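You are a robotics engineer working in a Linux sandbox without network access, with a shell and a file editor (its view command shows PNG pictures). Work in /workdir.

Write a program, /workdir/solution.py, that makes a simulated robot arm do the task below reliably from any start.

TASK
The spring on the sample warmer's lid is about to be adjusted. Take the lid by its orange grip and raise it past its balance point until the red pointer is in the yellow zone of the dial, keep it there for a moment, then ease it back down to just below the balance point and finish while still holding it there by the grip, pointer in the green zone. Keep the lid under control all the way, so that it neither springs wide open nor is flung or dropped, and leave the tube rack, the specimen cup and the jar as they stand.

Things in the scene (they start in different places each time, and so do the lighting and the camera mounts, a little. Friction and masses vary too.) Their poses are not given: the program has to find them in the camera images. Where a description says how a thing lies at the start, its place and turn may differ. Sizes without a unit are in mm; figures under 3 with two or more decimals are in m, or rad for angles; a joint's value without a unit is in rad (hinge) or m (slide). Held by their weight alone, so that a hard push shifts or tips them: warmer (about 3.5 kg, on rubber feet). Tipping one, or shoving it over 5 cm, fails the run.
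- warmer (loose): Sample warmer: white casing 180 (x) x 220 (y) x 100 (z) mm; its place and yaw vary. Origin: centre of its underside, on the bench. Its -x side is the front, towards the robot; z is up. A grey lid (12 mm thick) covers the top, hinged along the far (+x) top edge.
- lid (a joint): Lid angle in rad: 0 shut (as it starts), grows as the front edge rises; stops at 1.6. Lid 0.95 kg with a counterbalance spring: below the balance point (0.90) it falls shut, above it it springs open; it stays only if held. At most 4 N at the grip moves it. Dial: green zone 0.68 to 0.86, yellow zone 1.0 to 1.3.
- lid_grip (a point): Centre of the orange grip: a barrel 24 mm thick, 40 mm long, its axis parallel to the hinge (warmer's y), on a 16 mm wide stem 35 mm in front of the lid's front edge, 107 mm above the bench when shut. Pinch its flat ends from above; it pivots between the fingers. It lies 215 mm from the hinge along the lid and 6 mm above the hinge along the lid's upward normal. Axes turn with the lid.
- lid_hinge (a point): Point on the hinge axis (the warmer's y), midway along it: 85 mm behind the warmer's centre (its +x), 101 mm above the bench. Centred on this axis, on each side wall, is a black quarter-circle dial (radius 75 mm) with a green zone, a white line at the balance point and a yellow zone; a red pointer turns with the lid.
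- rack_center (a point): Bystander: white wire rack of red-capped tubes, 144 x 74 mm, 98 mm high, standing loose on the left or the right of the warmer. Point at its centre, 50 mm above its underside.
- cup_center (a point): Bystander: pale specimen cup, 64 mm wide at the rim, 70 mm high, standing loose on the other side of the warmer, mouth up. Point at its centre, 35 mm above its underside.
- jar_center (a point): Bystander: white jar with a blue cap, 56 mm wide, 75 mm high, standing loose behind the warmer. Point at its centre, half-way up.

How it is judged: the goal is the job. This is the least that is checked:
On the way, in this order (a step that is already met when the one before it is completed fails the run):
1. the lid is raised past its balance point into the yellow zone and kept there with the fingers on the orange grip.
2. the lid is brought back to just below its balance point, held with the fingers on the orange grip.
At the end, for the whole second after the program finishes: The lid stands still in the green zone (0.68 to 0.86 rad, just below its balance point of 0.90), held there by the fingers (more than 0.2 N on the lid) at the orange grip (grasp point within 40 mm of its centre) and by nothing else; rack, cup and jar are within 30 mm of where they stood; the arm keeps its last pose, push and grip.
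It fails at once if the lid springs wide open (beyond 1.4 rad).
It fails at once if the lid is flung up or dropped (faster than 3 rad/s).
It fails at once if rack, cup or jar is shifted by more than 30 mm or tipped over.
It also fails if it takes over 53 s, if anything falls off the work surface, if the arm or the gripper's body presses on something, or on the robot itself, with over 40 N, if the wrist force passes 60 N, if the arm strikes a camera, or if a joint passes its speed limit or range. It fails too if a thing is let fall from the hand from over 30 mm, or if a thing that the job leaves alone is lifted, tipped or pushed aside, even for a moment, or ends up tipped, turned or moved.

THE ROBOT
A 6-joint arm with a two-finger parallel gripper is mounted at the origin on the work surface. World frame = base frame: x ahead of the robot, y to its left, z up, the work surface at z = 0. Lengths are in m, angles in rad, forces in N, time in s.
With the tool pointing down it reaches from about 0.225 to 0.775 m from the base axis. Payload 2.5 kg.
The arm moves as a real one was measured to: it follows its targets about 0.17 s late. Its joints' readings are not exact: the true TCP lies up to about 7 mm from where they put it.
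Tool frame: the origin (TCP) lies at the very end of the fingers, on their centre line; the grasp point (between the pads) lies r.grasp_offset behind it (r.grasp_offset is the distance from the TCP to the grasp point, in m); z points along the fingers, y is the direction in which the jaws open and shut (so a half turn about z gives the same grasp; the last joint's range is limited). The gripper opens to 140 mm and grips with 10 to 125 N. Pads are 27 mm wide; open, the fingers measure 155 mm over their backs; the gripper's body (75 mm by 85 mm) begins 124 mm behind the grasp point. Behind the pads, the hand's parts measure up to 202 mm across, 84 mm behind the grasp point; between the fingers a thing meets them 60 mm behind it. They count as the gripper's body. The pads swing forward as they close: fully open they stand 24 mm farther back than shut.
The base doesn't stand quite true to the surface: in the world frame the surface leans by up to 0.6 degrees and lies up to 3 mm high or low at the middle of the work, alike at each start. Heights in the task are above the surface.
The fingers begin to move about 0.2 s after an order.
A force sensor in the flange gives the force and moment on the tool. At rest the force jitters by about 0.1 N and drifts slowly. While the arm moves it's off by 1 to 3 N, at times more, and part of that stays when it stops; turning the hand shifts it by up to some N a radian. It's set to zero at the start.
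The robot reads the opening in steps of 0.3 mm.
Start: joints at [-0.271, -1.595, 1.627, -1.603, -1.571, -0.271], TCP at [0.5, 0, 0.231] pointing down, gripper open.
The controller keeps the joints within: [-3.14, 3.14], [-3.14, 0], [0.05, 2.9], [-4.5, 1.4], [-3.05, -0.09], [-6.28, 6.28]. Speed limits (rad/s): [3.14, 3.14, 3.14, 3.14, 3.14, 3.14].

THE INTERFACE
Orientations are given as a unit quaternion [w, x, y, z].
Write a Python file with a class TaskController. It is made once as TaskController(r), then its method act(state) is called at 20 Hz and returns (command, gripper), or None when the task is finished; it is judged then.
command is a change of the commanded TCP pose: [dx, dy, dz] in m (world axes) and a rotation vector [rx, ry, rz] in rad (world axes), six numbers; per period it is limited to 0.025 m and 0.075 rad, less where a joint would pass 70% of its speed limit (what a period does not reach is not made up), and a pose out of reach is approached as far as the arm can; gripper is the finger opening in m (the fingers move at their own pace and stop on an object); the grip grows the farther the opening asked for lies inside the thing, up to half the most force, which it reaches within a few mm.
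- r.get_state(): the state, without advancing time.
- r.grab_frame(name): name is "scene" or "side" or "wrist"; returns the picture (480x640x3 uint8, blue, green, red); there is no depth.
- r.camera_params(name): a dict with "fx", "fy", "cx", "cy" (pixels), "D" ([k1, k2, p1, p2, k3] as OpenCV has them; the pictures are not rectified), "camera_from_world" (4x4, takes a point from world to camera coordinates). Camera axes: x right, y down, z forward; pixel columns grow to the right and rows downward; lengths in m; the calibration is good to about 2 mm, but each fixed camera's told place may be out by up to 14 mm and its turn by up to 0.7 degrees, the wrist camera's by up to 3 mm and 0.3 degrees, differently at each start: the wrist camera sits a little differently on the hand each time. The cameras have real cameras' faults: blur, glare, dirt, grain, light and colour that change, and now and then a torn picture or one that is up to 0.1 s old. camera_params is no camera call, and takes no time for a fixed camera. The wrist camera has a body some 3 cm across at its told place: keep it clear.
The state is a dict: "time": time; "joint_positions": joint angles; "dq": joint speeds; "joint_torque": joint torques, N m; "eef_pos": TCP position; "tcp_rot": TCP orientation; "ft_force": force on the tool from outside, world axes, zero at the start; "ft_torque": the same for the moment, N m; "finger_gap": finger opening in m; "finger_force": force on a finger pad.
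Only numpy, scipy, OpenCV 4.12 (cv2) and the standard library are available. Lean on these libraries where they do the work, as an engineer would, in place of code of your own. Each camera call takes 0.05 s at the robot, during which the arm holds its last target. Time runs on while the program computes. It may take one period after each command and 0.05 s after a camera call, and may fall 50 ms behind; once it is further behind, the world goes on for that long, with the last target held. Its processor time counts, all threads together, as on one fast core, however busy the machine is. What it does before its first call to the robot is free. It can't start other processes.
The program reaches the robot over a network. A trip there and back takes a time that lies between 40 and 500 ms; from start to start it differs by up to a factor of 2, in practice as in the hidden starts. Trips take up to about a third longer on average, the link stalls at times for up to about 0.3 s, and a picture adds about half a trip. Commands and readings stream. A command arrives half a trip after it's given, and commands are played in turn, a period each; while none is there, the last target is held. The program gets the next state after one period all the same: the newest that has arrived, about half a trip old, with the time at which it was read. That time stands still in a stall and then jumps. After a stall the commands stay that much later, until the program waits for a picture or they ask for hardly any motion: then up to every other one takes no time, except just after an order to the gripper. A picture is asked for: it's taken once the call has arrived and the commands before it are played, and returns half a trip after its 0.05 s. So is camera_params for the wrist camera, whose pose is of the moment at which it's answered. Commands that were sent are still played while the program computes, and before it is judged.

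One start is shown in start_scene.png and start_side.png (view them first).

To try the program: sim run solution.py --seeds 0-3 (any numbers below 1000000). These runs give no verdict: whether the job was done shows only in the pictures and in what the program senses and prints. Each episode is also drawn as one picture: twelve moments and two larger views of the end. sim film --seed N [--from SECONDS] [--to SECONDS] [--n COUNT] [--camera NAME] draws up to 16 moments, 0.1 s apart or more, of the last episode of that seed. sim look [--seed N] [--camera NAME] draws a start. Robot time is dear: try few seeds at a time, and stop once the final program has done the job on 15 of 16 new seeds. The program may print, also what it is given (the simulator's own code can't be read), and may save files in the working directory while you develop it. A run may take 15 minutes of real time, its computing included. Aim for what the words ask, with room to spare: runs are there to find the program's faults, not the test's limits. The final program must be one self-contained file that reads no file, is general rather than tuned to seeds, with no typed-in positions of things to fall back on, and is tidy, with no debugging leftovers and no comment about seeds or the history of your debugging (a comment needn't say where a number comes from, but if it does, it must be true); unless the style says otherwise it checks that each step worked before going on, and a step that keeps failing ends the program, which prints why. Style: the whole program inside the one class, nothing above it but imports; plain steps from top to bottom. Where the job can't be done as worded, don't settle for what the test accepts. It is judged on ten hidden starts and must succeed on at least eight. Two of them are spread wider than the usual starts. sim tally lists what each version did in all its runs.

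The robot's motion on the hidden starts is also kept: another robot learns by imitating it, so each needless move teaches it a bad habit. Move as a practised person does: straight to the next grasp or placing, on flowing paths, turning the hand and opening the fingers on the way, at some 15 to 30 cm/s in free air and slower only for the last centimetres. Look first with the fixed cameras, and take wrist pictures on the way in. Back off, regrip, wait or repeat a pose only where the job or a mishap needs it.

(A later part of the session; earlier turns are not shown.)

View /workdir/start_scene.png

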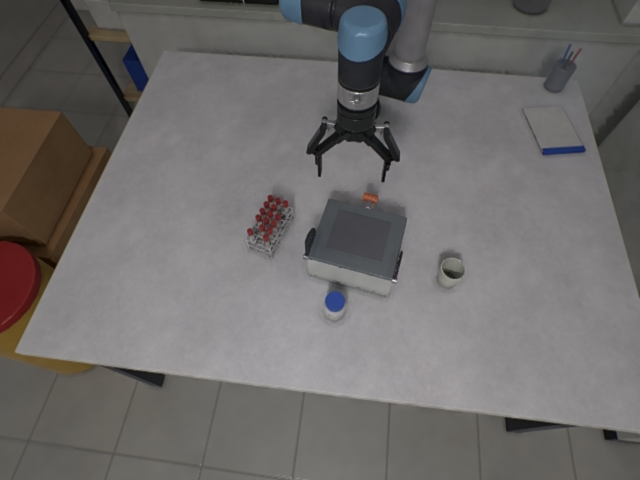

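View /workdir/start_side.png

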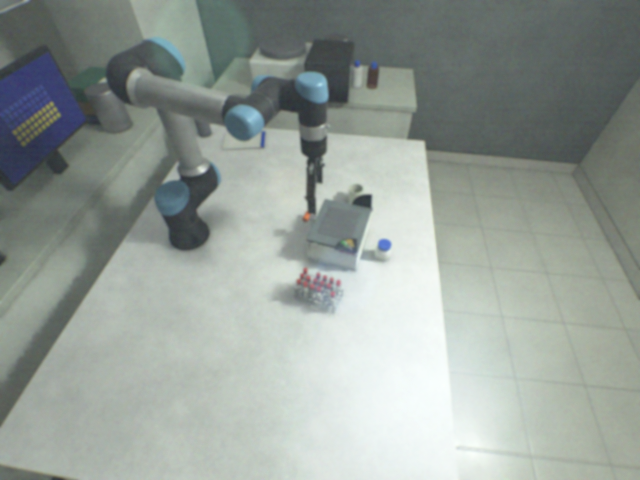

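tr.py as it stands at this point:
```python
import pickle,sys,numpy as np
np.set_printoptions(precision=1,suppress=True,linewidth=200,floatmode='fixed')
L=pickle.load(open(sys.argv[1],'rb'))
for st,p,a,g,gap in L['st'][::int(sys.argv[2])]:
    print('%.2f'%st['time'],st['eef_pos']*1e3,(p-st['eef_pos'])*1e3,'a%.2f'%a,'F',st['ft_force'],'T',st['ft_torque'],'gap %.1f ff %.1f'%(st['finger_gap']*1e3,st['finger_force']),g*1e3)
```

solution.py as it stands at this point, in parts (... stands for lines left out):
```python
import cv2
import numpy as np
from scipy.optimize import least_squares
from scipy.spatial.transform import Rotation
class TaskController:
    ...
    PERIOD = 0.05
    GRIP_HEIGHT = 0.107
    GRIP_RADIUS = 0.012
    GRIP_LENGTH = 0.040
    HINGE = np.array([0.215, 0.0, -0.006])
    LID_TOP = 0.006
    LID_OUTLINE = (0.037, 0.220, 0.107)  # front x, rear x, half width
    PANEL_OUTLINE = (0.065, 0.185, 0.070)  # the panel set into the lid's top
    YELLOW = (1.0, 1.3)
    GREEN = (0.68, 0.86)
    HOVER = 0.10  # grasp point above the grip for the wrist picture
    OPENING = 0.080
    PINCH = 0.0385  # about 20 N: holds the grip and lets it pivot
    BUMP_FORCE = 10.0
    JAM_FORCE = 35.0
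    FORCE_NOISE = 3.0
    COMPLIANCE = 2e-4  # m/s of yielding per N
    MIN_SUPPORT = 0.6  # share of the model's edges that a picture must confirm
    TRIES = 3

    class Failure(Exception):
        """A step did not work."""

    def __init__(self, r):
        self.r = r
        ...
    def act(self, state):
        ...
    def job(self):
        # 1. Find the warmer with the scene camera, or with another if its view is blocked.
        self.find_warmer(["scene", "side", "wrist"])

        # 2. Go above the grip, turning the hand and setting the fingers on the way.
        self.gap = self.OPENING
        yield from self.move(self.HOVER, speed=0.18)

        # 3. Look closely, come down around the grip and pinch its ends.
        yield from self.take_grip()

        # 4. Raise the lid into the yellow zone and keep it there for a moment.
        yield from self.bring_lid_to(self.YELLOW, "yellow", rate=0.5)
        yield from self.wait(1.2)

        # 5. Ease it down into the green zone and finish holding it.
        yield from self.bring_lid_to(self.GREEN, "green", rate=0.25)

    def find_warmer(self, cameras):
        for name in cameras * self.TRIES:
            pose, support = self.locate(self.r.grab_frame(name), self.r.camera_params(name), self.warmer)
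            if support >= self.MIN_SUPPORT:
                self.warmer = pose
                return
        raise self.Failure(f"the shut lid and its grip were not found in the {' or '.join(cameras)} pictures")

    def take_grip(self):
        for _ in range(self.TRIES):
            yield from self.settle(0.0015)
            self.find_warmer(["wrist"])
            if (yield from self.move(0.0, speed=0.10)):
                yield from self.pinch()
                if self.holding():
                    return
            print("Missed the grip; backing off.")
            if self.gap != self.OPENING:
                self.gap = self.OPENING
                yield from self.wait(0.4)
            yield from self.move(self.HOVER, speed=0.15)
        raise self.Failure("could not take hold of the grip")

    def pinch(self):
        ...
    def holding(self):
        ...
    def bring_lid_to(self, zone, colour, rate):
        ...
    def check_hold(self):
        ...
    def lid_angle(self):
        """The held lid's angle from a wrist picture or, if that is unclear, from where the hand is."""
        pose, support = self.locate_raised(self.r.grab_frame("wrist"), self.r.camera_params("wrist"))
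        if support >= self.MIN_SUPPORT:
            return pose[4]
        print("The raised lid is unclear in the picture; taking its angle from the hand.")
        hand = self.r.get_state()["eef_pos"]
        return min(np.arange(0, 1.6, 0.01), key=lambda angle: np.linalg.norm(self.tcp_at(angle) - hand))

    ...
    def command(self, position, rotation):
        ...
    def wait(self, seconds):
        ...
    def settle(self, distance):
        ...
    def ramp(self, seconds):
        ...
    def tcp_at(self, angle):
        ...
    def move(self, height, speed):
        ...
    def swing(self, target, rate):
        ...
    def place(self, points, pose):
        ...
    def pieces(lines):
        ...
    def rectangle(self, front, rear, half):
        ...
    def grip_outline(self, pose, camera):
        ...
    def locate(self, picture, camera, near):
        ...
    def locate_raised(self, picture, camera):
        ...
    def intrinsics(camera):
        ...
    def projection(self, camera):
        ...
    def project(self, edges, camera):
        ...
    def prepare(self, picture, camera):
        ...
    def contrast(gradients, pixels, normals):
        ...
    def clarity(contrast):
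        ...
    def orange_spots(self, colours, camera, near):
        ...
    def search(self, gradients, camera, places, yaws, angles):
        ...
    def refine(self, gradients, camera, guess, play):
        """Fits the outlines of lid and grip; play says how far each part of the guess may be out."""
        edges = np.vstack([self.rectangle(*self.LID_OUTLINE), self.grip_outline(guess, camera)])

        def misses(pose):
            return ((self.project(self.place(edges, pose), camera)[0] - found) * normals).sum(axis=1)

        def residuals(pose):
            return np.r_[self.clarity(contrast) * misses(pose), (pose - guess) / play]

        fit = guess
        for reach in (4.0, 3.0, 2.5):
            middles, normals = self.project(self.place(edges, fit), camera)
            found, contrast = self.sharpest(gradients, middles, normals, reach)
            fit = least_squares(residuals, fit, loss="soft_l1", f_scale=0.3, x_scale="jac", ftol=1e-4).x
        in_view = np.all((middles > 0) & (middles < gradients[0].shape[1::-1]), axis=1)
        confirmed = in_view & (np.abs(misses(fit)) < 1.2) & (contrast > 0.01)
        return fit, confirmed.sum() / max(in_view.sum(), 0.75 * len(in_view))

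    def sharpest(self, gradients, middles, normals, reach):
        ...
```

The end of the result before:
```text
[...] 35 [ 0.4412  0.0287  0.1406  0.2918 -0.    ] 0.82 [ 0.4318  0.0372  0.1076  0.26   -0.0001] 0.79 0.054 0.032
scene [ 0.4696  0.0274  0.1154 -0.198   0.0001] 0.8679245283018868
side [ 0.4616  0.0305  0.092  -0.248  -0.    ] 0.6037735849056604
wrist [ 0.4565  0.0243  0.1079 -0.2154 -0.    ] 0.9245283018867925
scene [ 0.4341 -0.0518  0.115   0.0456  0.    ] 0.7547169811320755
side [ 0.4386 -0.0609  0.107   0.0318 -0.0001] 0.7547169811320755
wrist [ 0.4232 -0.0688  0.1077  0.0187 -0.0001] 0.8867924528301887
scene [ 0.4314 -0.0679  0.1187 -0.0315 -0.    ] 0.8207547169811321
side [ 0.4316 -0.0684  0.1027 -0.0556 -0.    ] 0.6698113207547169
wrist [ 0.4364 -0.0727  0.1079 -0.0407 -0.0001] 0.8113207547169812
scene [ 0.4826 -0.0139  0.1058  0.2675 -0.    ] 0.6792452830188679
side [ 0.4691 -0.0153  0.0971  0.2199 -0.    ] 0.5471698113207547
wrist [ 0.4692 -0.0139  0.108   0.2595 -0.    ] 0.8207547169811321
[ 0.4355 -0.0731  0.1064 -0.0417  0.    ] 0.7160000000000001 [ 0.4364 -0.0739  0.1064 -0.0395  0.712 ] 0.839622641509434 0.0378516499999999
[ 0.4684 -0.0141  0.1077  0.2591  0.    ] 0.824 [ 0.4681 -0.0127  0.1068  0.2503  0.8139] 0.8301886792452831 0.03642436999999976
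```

```bash
cd /workdir; cat > off3.py <<'E'
exec(open('off.py').read().split('M={')[0])
o=[]
for s,w in S:
    p,q=t.locate(*s,None); u=t.project(np.array([p[:3],p[:3]]),s[1])[0][0]
    im=s[0].copy(); cv2.line(im,(int(u[0]),int(u[1])-30),(int(u[0]),int(u[1])),(20,20,20),18)
    p2,q2=t.locate(im,s[1],None); o.append((round(float(q2),2),int(1e3*np.linalg.norm(p2[:2]-p[:2]))))
print(sorted(o))
E
python3 off3.py
python3 - <<'E'
s=open('dbg_tail.py').read()
s=s.replace("    def act(","    def locate_raised(s,p,c):\n        o=super().locate_raised(p,c); print('raised',*o); return o\n    def act(")
open('dbg_tail.py','w').write(s)
E
mkdir -p old; mv data/r_* old; cat solution.py dbg_tail.py > dbg.py; sim run dbg.py --seeds 5,11,18,25
```

```text
[(0.19, 248), (0.19, 267), (0.2, 300), (0.22, 282), (0.23, 236), (0.25, 219), (0.26, 229), (0.26, 260), (0.27, 246), (0.27, 257), (0.27, 259), (0.28, 302), (0.3, 234), (0.3, 237), (0.3, 256), (0.31, 277), (0.31, 315), (0.33, 241), (0.33, 293), (0.34, 169), (0.34, 204), (0.34, 209), (0.34, 237), (0.34, 282), (0.35, 227), (0.36, 144), (0.36, 294), (0.37, 160), (0.37, 269), (0.39, 208), (0.4, 210), (0.4, 353), (0.41, 338), (0.42, 188), (0.44, 329), (0.5, 179)]
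seed 5: ran (10.73 s, 0.07 s of it while the program computed)
  peaks (forces smoothed over 0.04 s; joint_speed as a share of its limit): {'wrist_N': 5.96, 'joint_speed': 0.19}
  printed:
    fit [0.5083 0.0059 0.1112 0.0805 0.    ] 0.7358490566037735
    fit [ 0.5069  0.0099  0.1058  0.0671 -0.0001] 0.8301886792452831
    raised [0.5072 0.0094 0.1048 0.0671 1.133 ] 0.8113207547169812
    Lid held in the yellow zone at 1.13 rad.
    raised [0.5061 0.0097 0.1043 0.0641 0.7716] 0.7358490566037735
    Lid held in the green zone at 0.77 rad.
    data/r_1799188417901336110.pkl give [ 0.0002 -0.0008 -0.0003] F [ 1.2366 -1.784   0.3883] 20.76564073562622
seed 11: ran (11.47 s, 0.07 s of it while the program computed)
  peaks (forces smoothed over 0.04 s; joint_speed as a share of its limit): {'wrist_N': 6.55, 'joint_speed': 0.34}
  printed:
    fit [ 0.4241  0.0452  0.0995 -0.7298 -0.    ] 0.7547169811320755
    fit [ 0.4333  0.0527  0.1065 -0.7434 -0.0001] 0.8113207547169812
    raised [ 0.4334  0.0517  0.1048 -0.7381  1.1343] 0.839622641509434
    Lid held in the yellow zone at 1.13 rad.
    raised [ 0.4329  0.0526  0.1043 -0.7383  0.7733] 0.8113207547169812
    Lid held in the green zone at 0.77 rad.
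    data/r_1799188418529831263.pkl give [ 0.0003  0.0001 -0.0001] F [ 0.2608 -0.8982  0.4522] 20.70175677537918
seed 18: ran (10.97 s, 0.07 s of it while the program computed)
  peaks (forces smoothed over 0.04 s; joint_speed as a share of its limit): {'wrist_N': 6.54, 'joint_speed': 0.23}
  printed:
    fit [ 0.4461  0.1005  0.0921 -0.1882 -0.0001] 0.8584905660377359
    fit [ 0.442   0.0892  0.1101 -0.1896  0.    ] 0.7924528301886793
    raised [ 0.4423  0.0881  0.1095 -0.1859  1.1283] 0.7735849056603774
    Lid held in the yellow zone at 1.13 rad.
    raised [ 0.441   0.0888  0.1085 -0.1889  0.7706] 0.8113207547169812
    Lid held in the green zone at 0.77 rad.
    data/r_1799188418822094655.pkl give [ 0.0001 -0.0012 -0.0003] F [ 3.2148 -2.3251 -0.6583] 19.473422169685364
seed 25: ran (11.68 s, 0.07 s of it while the program computed)
  peaks (forces smoothed over 0.04 s; joint_speed as a share of its limit): {'wrist_N': 8.94, 'joint_speed': 0.18}
  printed:
    fit [ 0.4346 -0.2078  0.1152 -0.1073  0.0001] 0.6886792452830188
    fit [ 0.4274 -0.2157  0.1056 -0.0987 -0.    ] 0.8773584905660378
    raised [ 0.4277 -0.2135  0.1072 -0.1038  1.1277] 0.5849056603773585
    The raised lid is unclear in the picture; taking its angle from the hand.
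    Lid held in the yellow zone at 1.15 rad.
    raised [ 0.4264 -0.2134  0.1067 -0.107   0.7632] 0.6509433962264151
    Lid held in the green zone at 0.76 rad.
    data/r_1799188419074420840.pkl give [-0.0001 -0.0017  0.    ] F [ 1.3647 -1.5954  0.1795] 20.375305116176605
seed 5 drawn, picture: /workdir/pics/film_10_5.png
seed 11 drawn, picture: /workdir/pics/film_10_11.png
seed 18 drawn, picture: /workdir/pics/film_10_18.png
seed 25 drawn, picture: /workdir/pics/film_10_25.png
4 run
```

View /workdir/pics/film_10_11.png

```bash
cd /workdir; python3 tr.py data/r_1799188419074420840.pkl 4
# recovery test: spoil the first wrist fit so that the pinch misses
cat solution.py dbg_tail.py > miss.py; cat >> miss.py <<'E'
B2=TaskController
class TaskController(B2):
    n=0
    def locate(s,p,c,near):
        o=super().locate(p,c,near); s.n+=1
        if s.n==2: o[0][0]-=0.035
        return o
E
sim run miss.py --seeds 19
```

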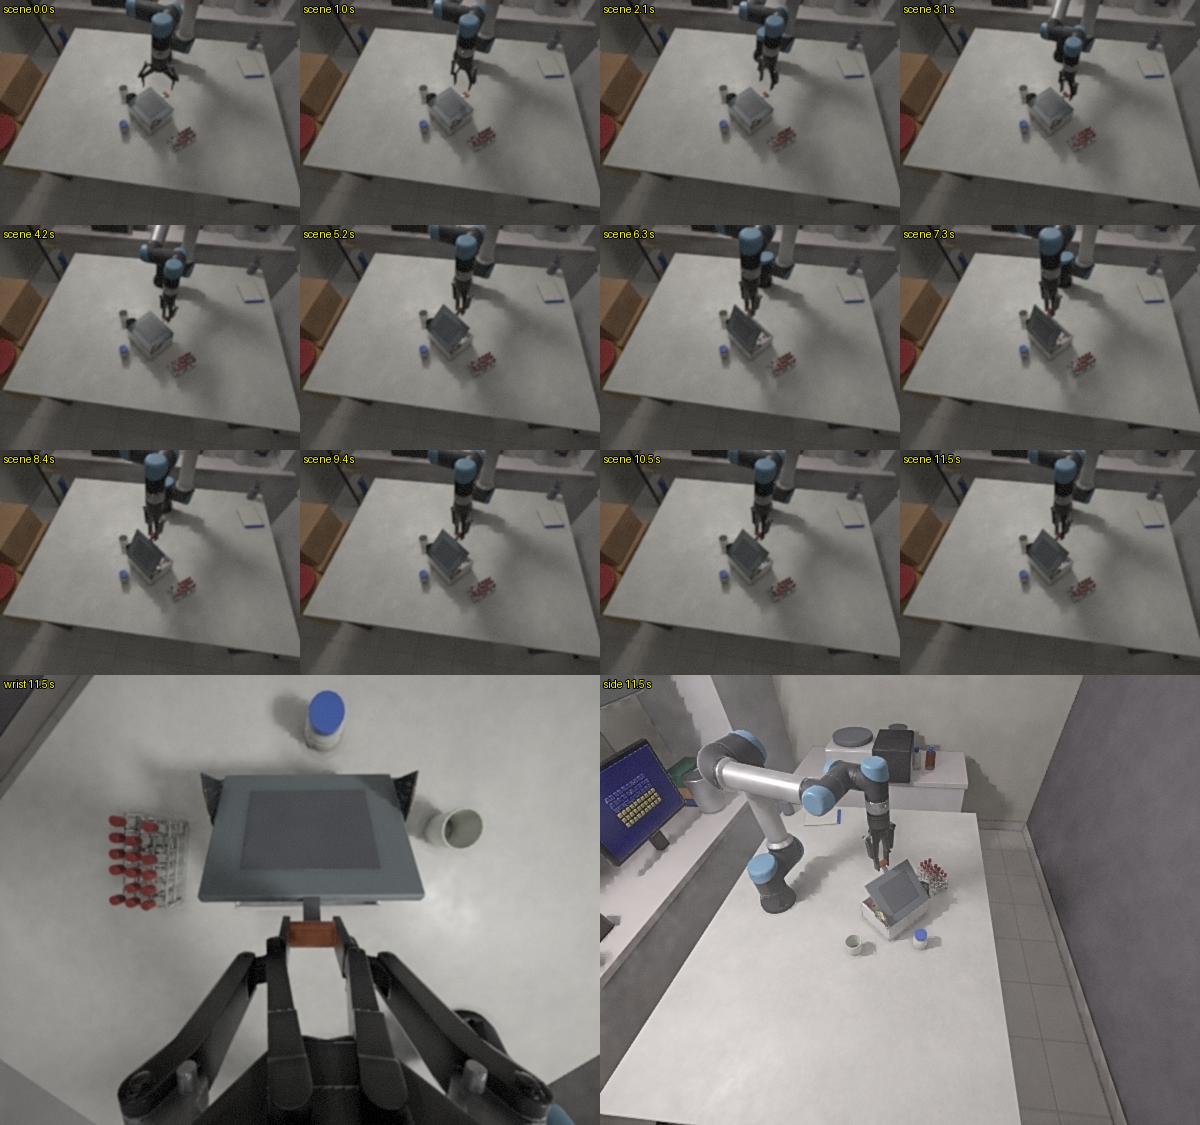

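```text
0.00 [500.0   0.0 231.2] [-0.3 -0.8 -0.1] a0.00 F [0.0 0.0 0.0] T [-0.0 -0.0  0.0] gap 139.9 ff 0.0 [0.0 0.0 0.0]
0.40 [499.9  -0.2 231.2] [ -6.2 -19.6  -3.3] a0.00 F [-0.2  0.4  0.3] T [ 0.1 -0.0 -0.0] gap 139.9 ff 0.0 [0.0 0.0 0.0]
0.60 [497.0  -9.8 229.5] [-15.7 -49.8  -8.3] a0.00 F [0.1 1.9 0.6] T [ 0.1 -0.1 -0.0] gap 113.4 ff 0.0 [0.0 0.0 0.0]
0.81 [487.8 -40.0 224.5] [-22.5 -70.4 -11.8] a0.00 F [-0.3  0.1  1.7] T [ 0.1 -0.0 -0.0] gap 80.0 ff 0.0 [0.0 0.0 0.0]
1.00 [474.5 -83.2 217.3] [-24.7 -76.3 -12.9] a0.00 F [-1.1  0.5  0.7] T [-0.0 -0.0 -0.0] gap 80.0 ff 0.0 [0.0 0.0 0.0]
1.20 [ 458.9 -133.3  208.9] [-20.2 -61.7 -10.4] a0.00 F [-0.5 -0.2  0.5] T [-0.0  0.0  0.0] gap 80.0 ff 0.0 [0.0 0.0 0.0]
1.39 [ 445.6 -174.5  202.0] [-11.0 -33.3  -5.6] a0.00 F [-0.5 -0.3  0.3] T [-0.1  0.1 -0.0] gap 80.0 ff 0.0 [0.0 0.0 0.0]
1.60 [ 437.0 -200.6  197.5] [-2.4 -7.2 -1.2] a0.00 F [-1.7  0.1  0.8] T [-0.2  0.0 -0.0] gap 80.0 ff 0.0 [0.0 0.0 0.0]
1.80 [ 434.9 -207.0  196.5] [-0.3 -0.8 -0.6] a0.00 F [-1.3  0.6  0.7] T [-0.0 -0.0 -0.0] gap 80.0 ff 0.0 [0.0 0.0 0.0]
2.27 [ 434.6 -207.8  196.3] [ -0.8  -0.9 -12.2] a0.00 F [-0.9  0.3  0.9] T [ 0.0 -0.0 -0.0] gap 80.0 ff 0.0 [0.0 0.0 0.0]
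2.46 [ 434.4 -208.3  191.3] [ -2.1  -2.2 -31.3] a0.00 F [-0.4  0.0  1.2] T [-0.0 -0.0 -0.0] gap 80.0 ff 0.0 [0.0 0.0 0.0]
2.67 [ 433.3 -209.6  173.9] [ -3.0  -3.0 -43.4] a0.00 F [-0.7 -0.1  1.8] T [-0.0 -0.0 -0.0] gap 80.0 ff 0.0 [0.0 0.0 0.0]
2.87 [ 431.6 -211.5  147.5] [ -3.1  -2.9 -43.3] a0.00 F [-0.5 -0.5  1.3] T [-0.0 -0.0 -0.0] gap 80.0 ff 0.0 [0.0 0.0 0.0]
3.07 [ 429.7 -213.5  119.3] [ -2.2  -2.1 -30.5] a0.00 F [ 0.2 -0.2  0.2] T [-0.0  0.0 -0.0] gap 80.0 ff 0.0 [0.0 0.0 0.0]
3.26 [ 428.2 -214.9   98.3] [ -0.8  -0.8 -11.5] a0.00 F [-1.9 -0.1 -0.5] T [-0.0 -0.0 -0.0] gap 80.0 ff 0.0 [0.0 0.0 0.0]
3.47 [ 427.5 -215.6   88.3] [-0.1 -0.1 -1.6] a0.00 F [-0.5 -0.1  0.5] T [-0.0 -0.0 -0.0] gap 80.0 ff 0.0 [0.0 0.0 0.0]
3.67 [ 427.4 -215.7   86.9] [-0.0 -0.0 -0.2] a0.00 F [-0.3  2.0  1.4] T [-0.4 -0.0 -0.0] gap 45.3 ff 2.1 [0.0 0.0 0.0]
3.88 [ 427.4 -216.4   87.1] [0.1 0.7 0.8] a0.01 F [-3.6 -3.0  3.9] T [-1.2  0.6 -0.4] gap 39.2 ff 20.7 [-0.0 -0.0  0.0]
4.06 [ 427.3 -216.4   87.2] [0.6 0.6 9.8] a0.05 F [-2.6 -2.9  2.5] T [-1.3  0.4 -0.4] gap 39.2 ff 20.6 [-0.0 -0.0  0.0]
4.27 [ 427.5 -216.3   91.6] [ 2.4  0.2 22.8] a0.13 F [-0.0 -4.9 -2.5] T [-1.5 -0.2 -0.2] gap 39.2 ff 20.5 [-0.0 -0.1 -0.0]
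4.47 [ 428.6 -216.4  104.1] [ 6.6 -0.2 34.3] a0.24 F [ 0.2 -4.7 -2.6] T [-1.5 -0.1 -0.2] gap 39.2 ff 20.5 [ 0.0 -0.1 -0.0]
4.67 [ 432.1 -216.9  125.1] [13.0 -0.8 41.5] a0.38 F [-1.5 -4.4 -2.5] T [-1.3  0.3 -0.2] gap 39.2 ff 20.5 [ 0.0 -0.2 -0.0]
4.87 [ 439.1 -217.7  149.8] [21.4 -1.6 45.8] a0.54 F [-1.4 -4.5 -2.5] T [-1.3  0.5 -0.2] gap 39.2 ff 20.4 [ 0.0 -0.3 -0.0]
5.07 [ 451.3 -219.1  178.4] [29.2 -2.2 44.1] a0.69 F [-2.5 -5.2 -1.9] T [-1.5  0.4 -0.2] gap 39.2 ff 20.4 [ 0.0 -0.3 -0.0]
5.27 [ 468.6 -221.0  206.7] [34.4 -2.6 38.1] a0.84 F [-1.8 -5.5 -1.7] T [-1.8  0.5 -0.1] gap 39.2 ff 20.3 [ 0.0 -0.4 -0.0]
5.47 [ 490.5 -223.5  232.6] [34.4 -2.4 28.5] a0.97 F [-1.2 -7.7 -2.4] T [-2.1  0.5 -0.1] gap 39.2 ff 20.3 [ 0.0 -0.5 -0.1]
5.67 [ 511.8 -225.8  251.5] [31.4 -2.1 20.3] a1.07 F [-1.9 -8.0 -0.7] T [-2.3  0.7 -0.1] gap 39.2 ff 20.3 [ 0.0 -0.7 -0.1]
5.87 [ 532.2 -228.1  265.6] [23.1 -1.2 12.0] a1.13 F [-3.5 -7.4  0.2] T [-2.5  0.8 -0.1] gap 39.2 ff 20.4 [ 0.0 -0.9 -0.1]
6.07 [ 547.8 -229.8  274.2] [11.6 -0.1  5.2] a1.15 F [-3.5 -7.9  0.2] T [-2.6  0.8 -0.1] gap 39.2 ff 20.4 [-0.0 -1.1 -0.1]
6.27 [ 556.6 -230.8  278.4] [2.8 0.9 1.0] a1.15 F [-3.2 -8.1  2.4] T [-2.4  0.9 -0.1] gap 39.2 ff 20.5 [-0.0 -1.1 -0.1]
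6.75 [ 559.0 -231.1  279.5] [ 0.4  1.2 -0.1] a1.15 F [-2.7 -8.7  1.0] T [-2.5  0.8 -0.1] gap 39.2 ff 20.4 [-0.0 -1.1 -0.1]
6.94 [ 559.0 -231.1  279.5] [ 0.4  1.2 -0.1] a1.15 F [-3.3 -8.6  1.0] T [-2.5  0.8 -0.1] gap 39.2 ff 20.4 [-0.0 -1.1 -0.1]
7.14 [ 559.0 -231.1  279.5] [ 0.4  1.2 -0.1] a1.15 F [-3.2 -8.7  1.1] T [-2.5  0.8 -0.1] gap 39.2 ff 20.4 [-0.0 -1.1 -0.1]
7.22 [ 559.0 -231.1  279.5] [ 0.4  1.2 -0.1] a1.15 F [-3.0 -8.6  1.3] T [-2.5  0.8 -0.1] gap 39.2 ff 20.4 [-0.0 -1.1 -0.1]
7.54 [ 559.0 -231.1  279.5] [ 0.4  1.2 -0.1] a1.15 F [-3.2 -8.6  1.3] T [-2.5  0.8 -0.1] gap 39.2 ff 20.4 [-0.0 -1.1 -0.1]
7.74 [ 559.0 -231.1  279.5] [ 0.2  1.2 -0.2] a1.15 F [-3.4 -8.7  1.1] T [-2.4  0.8 -0.1] gap 39.2 ff 20.4 [-0.0 -1.1 -0.0]
7.95 [ 559.0 -231.1  279.5] [-4.3  1.4 -2.1] a1.13 F [-3.1 -8.5  1.2] T [-2.5  0.8 -0.1] gap 39.2 ff 20.4 [-0.1 -1.3  0.0]
8.14 [ 557.5 -231.1  278.8] [-12.5   2.2  -5.9] a1.08 F [-1.0 -7.3  1.1] T [-2.5  0.3 -0.1] gap 39.2 ff 20.4 [-0.1 -1.5  0.0]
8.34 [ 551.6 -230.5  276.2] [-19.5   2.8 -10.3] a1.01 F [ 1.6 -6.6  0.1] T [-2.3 -0.9 -0.2] gap 39.2 ff 20.3 [-0.1 -1.6  0.0]
8.54 [ 540.9 -229.4  270.7] [-22.5   2.9 -13.9] a0.93 F [ 1.6 -5.2  0.0] T [-1.8 -0.9 -0.2] gap 39.2 ff 20.3 [-0.1 -1.7  0.0]
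8.74 [ 527.8 -228.0  263.1] [-21.6   2.7 -15.5] a0.86 F [ 1.4 -3.2  1.0] T [-1.3 -0.9 -0.2] gap 39.2 ff 20.4 [-0.1 -1.7  0.0]
8.94 [ 514.6 -226.6  254.0] [-17.5   2.2 -14.2] a0.80 F [ 1.7 -2.0  1.2] T [-1.0 -0.8 -0.2] gap 39.2 ff 20.4 [-0.1 -1.7  0.0]
9.14 [ 503.5 -225.3  245.2] [-11.0   1.4  -9.8] a0.77 F [ 1.3 -1.8  0.3] T [-0.8 -0.8 -0.2] gap 39.2 ff 20.4 [-0.1 -1.7  0.0]
9.34 [ 495.9 -224.5  238.5] [-4.1  0.7 -3.7] a0.77 F [ 1.5 -1.5  0.3] T [-0.7 -0.8 -0.2] gap 39.2 ff 20.4 [-0.1 -1.7  0.0]
seed 19: ran (16.81 s, 0.07 s of it while the program computed)
  peaks (forces smoothed over 0.04 s; joint_speed as a share of its limit): {'wrist_N': 8.75, 'joint_speed': 0.21}
  printed:
    fit [ 0.3901  0.2091  0.114  -0.1328  0.    ] 0.7830188679245284
    fit [ 0.3995  0.2068  0.1094 -0.1483 -0.0002] 0.6698113207547169
    Missed the grip; backing off.
    fit [ 0.3987  0.2062  0.1083 -0.1455 -0.0001] 0.7738095238095238
    raised [ 0.4008  0.2069  0.1081 -0.1478  1.1235] 0.839622641509434
    Lid held in the yellow zone at 1.12 rad.
    raised [ 0.3988  0.2067  0.1086 -0.1455  0.756 ] 0.6509433962264151
    Lid held in the green zone at 0.76 rad.
    data/r_1799188440036702031.pkl give [-0.0001 -0.0019 -0.0001] F [ 3.4371 -1.1995 -1.7941] 20.168395042419434
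seed 19 drawn, picture: /workdir/pics/film_11_19.png
1 run
```

```bash
cd /workdir; cat > ov2.py <<'E'
import pickle,sys,numpy as np,cv2
from solution import TaskController as T
t=T.__new__(T);row=[]
L=pickle.load(open('data/r_1799188440036702031.pkl','rb'))
for k in (1,2):
    im=L['pics'][k][1];c=L['cams'][k][1];p=L['fits'][k][0]
    e=np.vstack([t.rectangle(*t.LID_OUTLINE),t.grip_outline(p,c)]);m,n=t.project(t.place(e,p),c)
    f,con=t.sharpest(t.prepare(im,c)[1],m,n,2.5);miss=((m-f)*n).sum(1)
    u=cv2.resize(cv2.convertScaleAbs(im[:300,190:490],alpha=3),None,fx=3,fy=3,interpolation=cv2.INTER_CUBIC)
    for q,a,b in zip(m,miss,con): cv2.circle(u,tuple(((q-[190,0])*3+1).round().astype(int).tolist()),2,(255,0,0) if b<=.01 else (0,255,0) if abs(a)<1.2 else (0,0,255),-1)
    row.append(u)
cv2.imwrite('m.png',np.hstack(row))
E
python3 ov2.py; sim tally
```

View /workdir/m.png

```text
version 1, probe.py: 4 runs, on seeds 0-3; peak wrist force 0 N, highest fall 0 mm, largest shift of a thing to be left alone 0 mm
version 2, dbg.py: 2 runs, on seeds 0-1; peak wrist force 9 N, highest fall 0 mm, largest shift of a thing to be left alone 0 mm
version 3, dbg.py: 4 runs, on seeds 5,11,18,25; peak wrist force 9 N, highest fall 0 mm, largest shift of a thing to be left alone 0 mm
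version 4, miss.py: 1 runs, on seeds 19; peak wrist force 9 N, highest fall 0 mm, largest shift of a thing to be left alone 0 mm
The program as it stands hasn't run.
```

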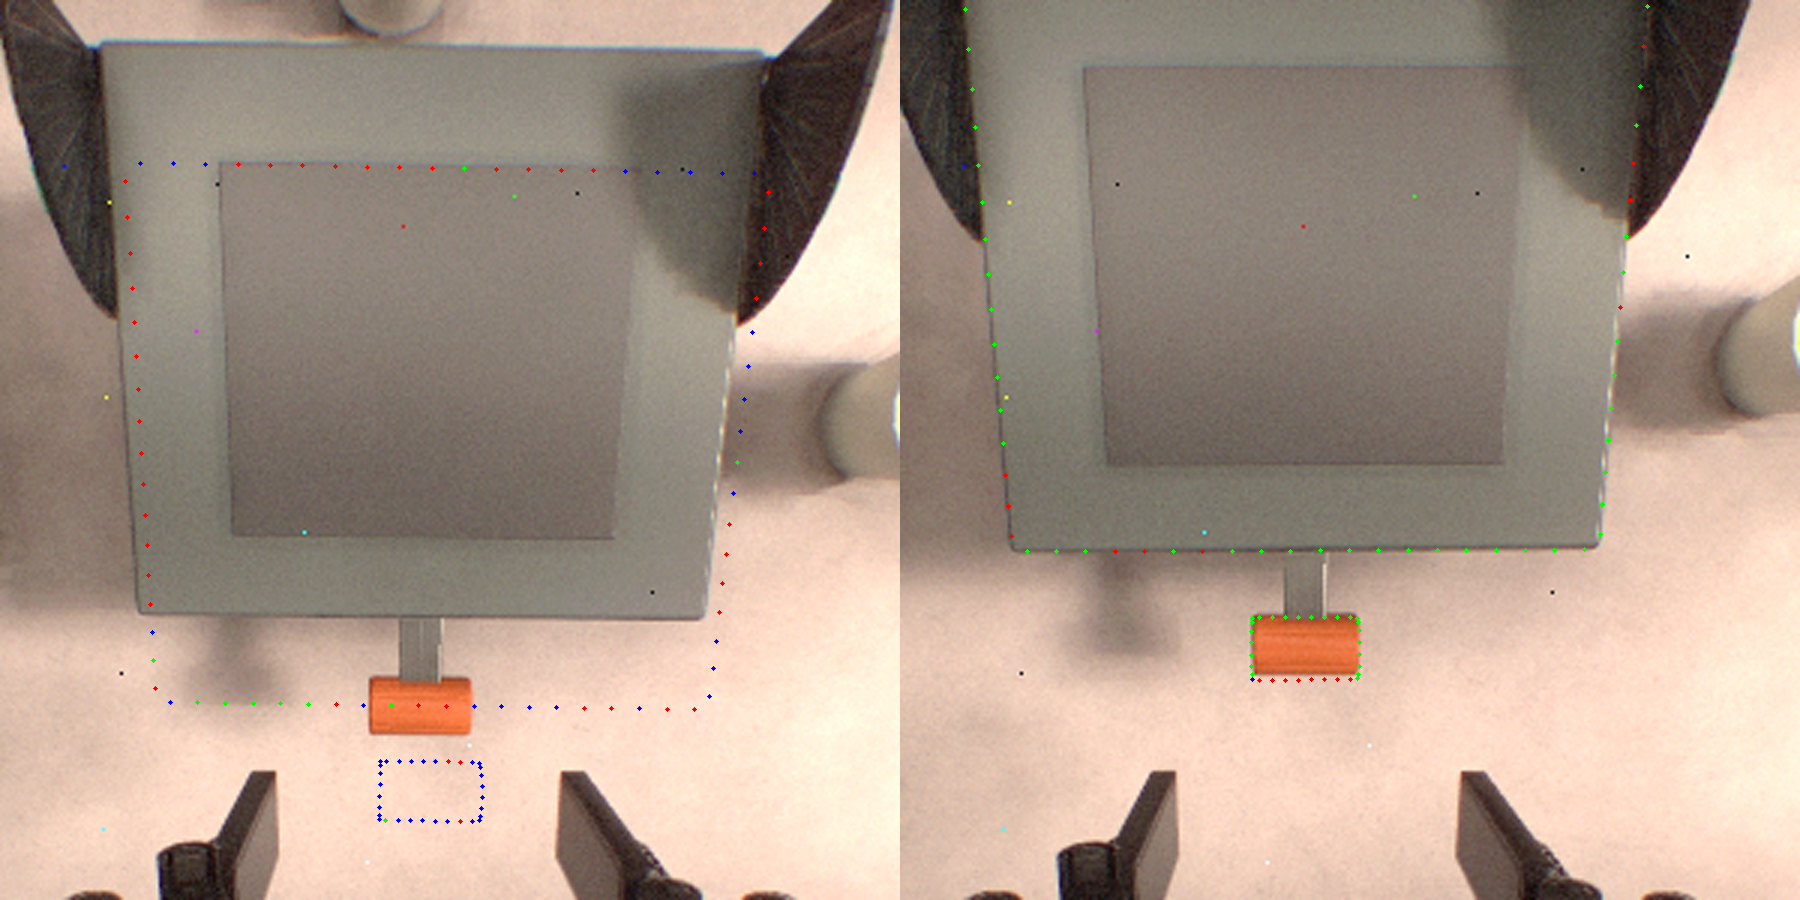

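```bash
cd /workdir; python3 - <<'E'
s=open('solution.py').read()
s=s.replace('''        confirmed = in_view & (np.abs(misses(fit)) < 1.2) & (contrast > 0.01)
''','''        depth = self.projection(camera)[2] @ np.r_[fit[:3], 1]
        tolerance = max(1.2, 0.002 * camera["fx"] / depth)  # pixels
        confirmed = in_view & (np.abs(misses(fit)) < tolerance) & (contrast > 0.01)
''')
open('solution.py','w').write(s)
E
cat > off4.py <<'E'
exec(open('off.py').read().split('M={')[0])
for f in sorted(glob.glob('old/r_*')+glob.glob('data/r_*')):
    L=pickle.load(open(f,'rb')); im=L['pics'][1][1];c=L['cams'][1][1];near=np.r_[L['fits'][0][0][:4],0]
    p,q=t.locate(im,c,near); g=t.prepare(im,c)[1]
    bad=[t.refine(g,c,p+d,[.1,.1,.005,1,.001])[1] for d in ([.02,0,0,0,0],[-.02,0,0,0,0],[0,.012,0,0,0],[0,-.03,0,0,0],[0,0,0,.2,0])]
    print(round(q,2),np.round(bad,2))
print(np.sort([t.locate(*w,t.locate(*s,None)[0])[1] for s,w in S]).round(2))
E
python3 off4.py
```

```text
0.92 [0.57 0.37 0.58 0.62 0.33]
0.96 [0.24 0.21 0.59 0.32 0.3 ]
0.91 [0.64 0.51 0.62 0.6  0.38]
0.92 [0.45 0.48 0.57 0.6  0.29]
0.93 [0.63 0.4  0.54 0.5  0.33]
0.98 [0.7  0.41 0.48 0.41 0.32]
0.92 [0.5  0.42 0.67 0.23 0.36]
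[0.42 0.52 0.7  0.71 0.72 0.74 0.74 0.74 0.75 0.8  0.81 0.82 0.82 0.82 0.84 0.86 0.87 0.87 0.87 0.87 0.87 0.87 0.87 0.88 0.89 0.9  0.9  0.91 0.91 0.92 0.92 0.92 0.92 0.92 0.93 0.93]
```

```bash
cd /workdir; python3 - <<'E'
s=open('solution.py').read()
def rep(a,b):
    global s
    assert s.count(a)==1,a; s=s.replace(a,b)
rep("    MIN_SUPPORT = 0.6  # share of the model's edges that a picture must confirm\n","    FAR_SUPPORT = 0.6  # share of the model's edges that a first look must confirm\n    CLOSE_SUPPORT = 0.72  # the same for a close look\n")
rep('["scene", "side", "wrist"])','["scene", "side", "wrist"], self.FAR_SUPPORT)')
rep('find_warmer(["wrist"])','find_warmer(["wrist"], self.CLOSE_SUPPORT)')
rep('find_warmer(self, cameras)','find_warmer(self, cameras, least_support)')
rep('support >= self.MIN_SUPPORT:\n                self.warmer','support >= least_support:\n                self.warmer')
rep('self.MIN_SUPPORT','self.CLOSE_SUPPORT')
open('solution.py','w').write(s)
E
sim run solution.py --seeds 1000-1007
```

```text
seed 1000: ran (10.87 s, 0.05 s of it while the program computed)
  peaks (forces smoothed over 0.04 s; joint_speed as a share of its limit): {'wrist_N': 5.66, 'joint_speed': 0.18}
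  printed:
    The raised lid is unclear in the picture; taking its angle from the hand.
    Lid held in the yellow zone at 1.15 rad.
    Lid held in the green zone at 0.76 rad.
seed 1001: ran (11.17 s, 0.07 s of it while the program computed)
  peaks (forces smoothed over 0.04 s; joint_speed as a share of its limit): {'wrist_N': 6.1, 'joint_speed': 0.18}
  printed:
    Lid held in the yellow zone at 1.13 rad.
    Lid held in the green zone at 0.77 rad.
seed 1002: ran (10.24 s, 0.06 s of it while the program computed)
  peaks (forces smoothed over 0.04 s; joint_speed as a share of its limit): {'wrist_N': 4.69, 'joint_speed': 0.18}
  printed:
    The raised lid is unclear in the picture; taking its angle from the hand.
    Lid held in the yellow zone at 1.15 rad.
    Lid held in the green zone at 0.77 rad.
seed 1003: ran (10.47 s, 0.05 s of it while the program computed)
  peaks (forces smoothed over 0.04 s; joint_speed as a share of its limit): {'wrist_N': 6.8, 'joint_speed': 0.24}
  printed:
    Lid held in the yellow zone at 1.13 rad.
    The raised lid is unclear in the picture; taking its angle from the hand.
    Lid held in the green zone at 0.77 rad.
seed 1004: ran (10.44 s, 0.05 s of it while the program computed)
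  peaks (forces smoothed over 0.04 s; joint_speed as a share of its limit): {'wrist_N': 4.63, 'joint_speed': 0.18}
  printed:
    Lid held in the yellow zone at 1.13 rad.
    Lid held in the green zone at 0.77 rad.
seed 1005: ran (10.19 s, 0.05 s of it while the program computed)
  peaks (forces smoothed over 0.04 s; joint_speed as a share of its limit): {'wrist_N': 5.66, 'joint_speed': 0.26}
  printed:
    The raised lid is unclear in the picture; taking its angle from the hand.
    Lid held in the yellow zone at 1.15 rad.
    Lid held in the green zone at 0.77 rad.
seed 1006: ran (10.37 s, 0.05 s of it while the program computed)
  peaks (forces smoothed over 0.04 s; joint_speed as a share of its limit): {'wrist_N': 9.44, 'joint_speed': 0.36}
  printed:
    Lid held in the yellow zone at 1.13 rad.
    Lid held in the green zone at 0.77 rad.
seed 1007: ran (11.01 s, 0.05 s of it while the program computed)
  peaks (forces smoothed over 0.04 s; joint_speed as a share of its limit): {'wrist_N': 9.1, 'joint_speed': 0.17}
  printed:
    The raised lid is unclear in the picture; taking its angle from the hand.
    Lid held in the yellow zone at 1.15 rad.
    Lid held in the green zone at 0.76 rad.
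seed 1000 drawn, picture: /workdir/pics/film_19_1000.png
seed 1001 drawn, picture: /workdir/pics/film_19_1001.png
seed 1002 drawn, picture: /workdir/pics/film_19_1002.png
seed 1003 drawn, picture: /workdir/pics/film_19_1003.png
seed 1004 drawn, picture: /workdir/pics/film_19_1004.png
seed 1005 drawn, picture: /workdir/pics/film_19_1005.png
seed 1006 drawn, picture: /workdir/pics/film_19_1006.png
seed 1007 drawn, picture: /workdir/pics/film_19_1007.png
8 run
```

```bash
cd /workdir; sim run solution.py --seeds 1008-1015; sim tally; python3 -c "
import cv2,numpy as np,glob
T=[]
for s in range(1000,1016):
    im=cv2.imread(glob.glob(f'pics/film_*_{s}.png')[0]); T.append(np.hstack([cv2.resize(im[690:1000,110:510],(258,200),interpolation=cv2.INTER_AREA),im[790:990,810:1030]]))
cv2.imwrite('m.png',np.vstack([np.hstack(T[i*4:i*4+4]) for i in range(4)]))"
```

View /workdir/m.png

```text
seed 1008: ran (10.77 s)
  peaks (forces smoothed over 0.04 s; joint_speed as a share of its limit): {'wrist_N': 9.07, 'joint_speed': 0.17}
  printed:
    Lid held in the yellow zone at 1.14 rad.
    The raised lid is unclear in the picture; taking its angle from the hand.
    Lid held in the green zone at 0.77 rad.
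seed 1009: ran (9.96 s, 0.06 s of it while the program computed)
  peaks (forces smoothed over 0.04 s; joint_speed as a share of its limit): {'wrist_N': 8.95, 'joint_speed': 0.39}
  printed:
    Lid held in the yellow zone at 1.13 rad.
    Lid held in the green zone at 0.77 rad.
seed 1010: ran (11.03 s, 0.05 s of it while the program computed)
  peaks (forces smoothed over 0.04 s; joint_speed as a share of its limit): {'wrist_N': 6.31, 'joint_speed': 0.33}
  printed:
    Lid held in the yellow zone at 1.12 rad.
    Lid held in the green zone at 0.77 rad.
seed 1011: ran (10.85 s, 0.05 s of it while the program computed)
  peaks (forces smoothed over 0.04 s; joint_speed as a share of its limit): {'wrist_N': 7.53, 'joint_speed': 0.33}
  printed:
    The raised lid is unclear in the picture; taking its angle from the hand.
    Lid held in the yellow zone at 1.15 rad.
    The raised lid is unclear in the picture; taking its angle from the hand.
    Lid held in the green zone at 0.77 rad.
seed 1012: ran (10.57 s, 0.05 s of it while the program computed)
  peaks (forces smoothed over 0.04 s; joint_speed as a share of its limit): {'wrist_N': 11.07, 'joint_speed': 0.17}
  printed:
    Lid held in the yellow zone at 1.13 rad.
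    Lid held in the green zone at 0.77 rad.
seed 1013: ran (10.2 s, 0.05 s of it while the program computed)
  peaks (forces smoothed over 0.04 s; joint_speed as a share of its limit): {'wrist_N': 8.37, 'joint_speed': 0.17}
  printed:
    The raised lid is unclear in the picture; taking its angle from the hand.
    Lid held in the yellow zone at 1.15 rad.
    Lid held in the green zone at 0.77 rad.
seed 1014: ran (10.67 s, 0.06 s of it while the program computed)
  peaks (forces smoothed over 0.04 s; joint_speed as a share of its limit): {'wrist_N': 7.4, 'joint_speed': 0.28}
  printed:
    Lid held in the yellow zone at 1.13 rad.
    Lid held in the green zone at 0.76 rad.
seed 1015: ran (10.68 s, 0.06 s of it while the program computed)
  peaks (forces smoothed over 0.04 s; joint_speed as a share of its limit): {'wrist_N': 6.6, 'joint_speed': 0.34}
  printed:
    Lid held in the yellow zone at 1.13 rad.
    Lid held in the green zone at 0.77 rad.
seed 1008 drawn, picture: /workdir/pics/film_27_1008.png
seed 1009 drawn, picture: /workdir/pics/film_27_1009.png
seed 1010 drawn, picture: /workdir/pics/film_27_1010.png
seed 1011 drawn, picture: /workdir/pics/film_27_1011.png
seed 1012 drawn, picture: /workdir/pics/film_27_1012.png
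seed 1013 drawn, picture: /workdir/pics/film_27_1013.png
seed 1014 drawn, picture: /workdir/pics/film_27_1014.png
seed 1015 drawn, picture: /workdir/pics/film_27_1015.png
8 run
version 1, probe.py: 4 runs, on seeds 0-3; peak wrist force 0 N, highest fall 0 mm, largest shift of a thing to be left alone 0 mm
version 2, dbg.py: 2 runs, on seeds 0-1; peak wrist force 9 N, highest fall 0 mm, largest shift of a thing to be left alone 0 mm
version 3, dbg.py: 4 runs, on seeds 5,11,18,25; peak wrist force 9 N, highest fall 0 mm, largest shift of a thing to be left alone 0 mm
version 4, miss.py: 1 runs, on seeds 19; peak wrist force 9 N, highest fall 0 mm, largest shift of a thing to be left alone 0 mm
version 5, solution.py as it stands: 16 runs, on seeds 1000-1015; peak wrist force 11 N, highest fall 0 mm, largest shift of a thing to be left alone 0 mm
```

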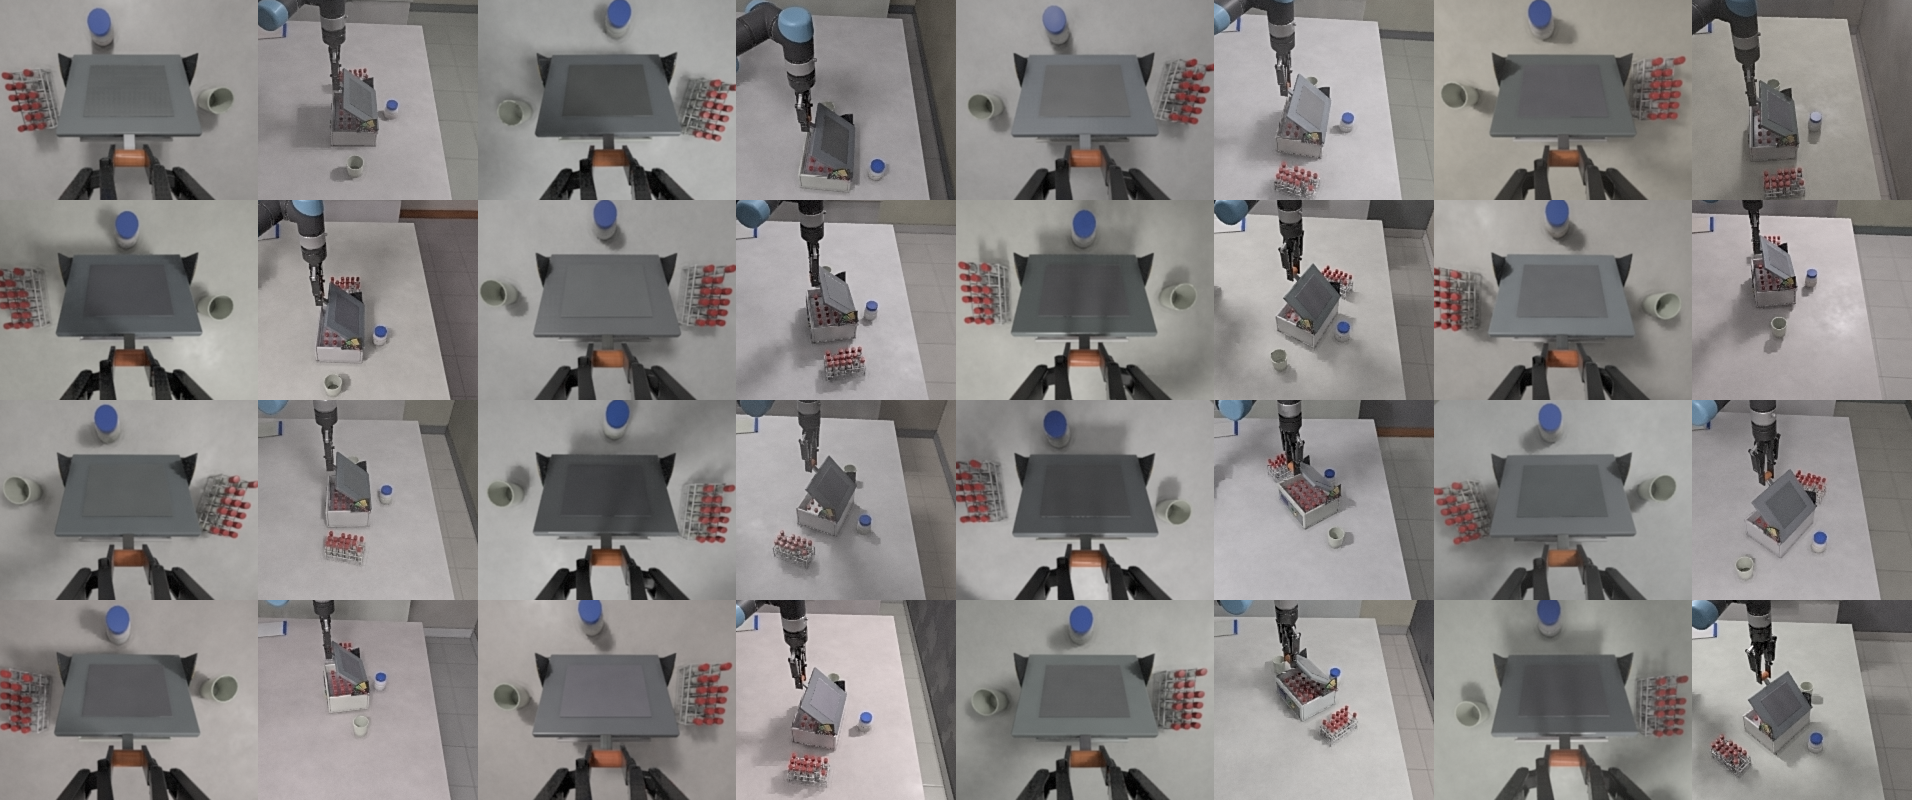

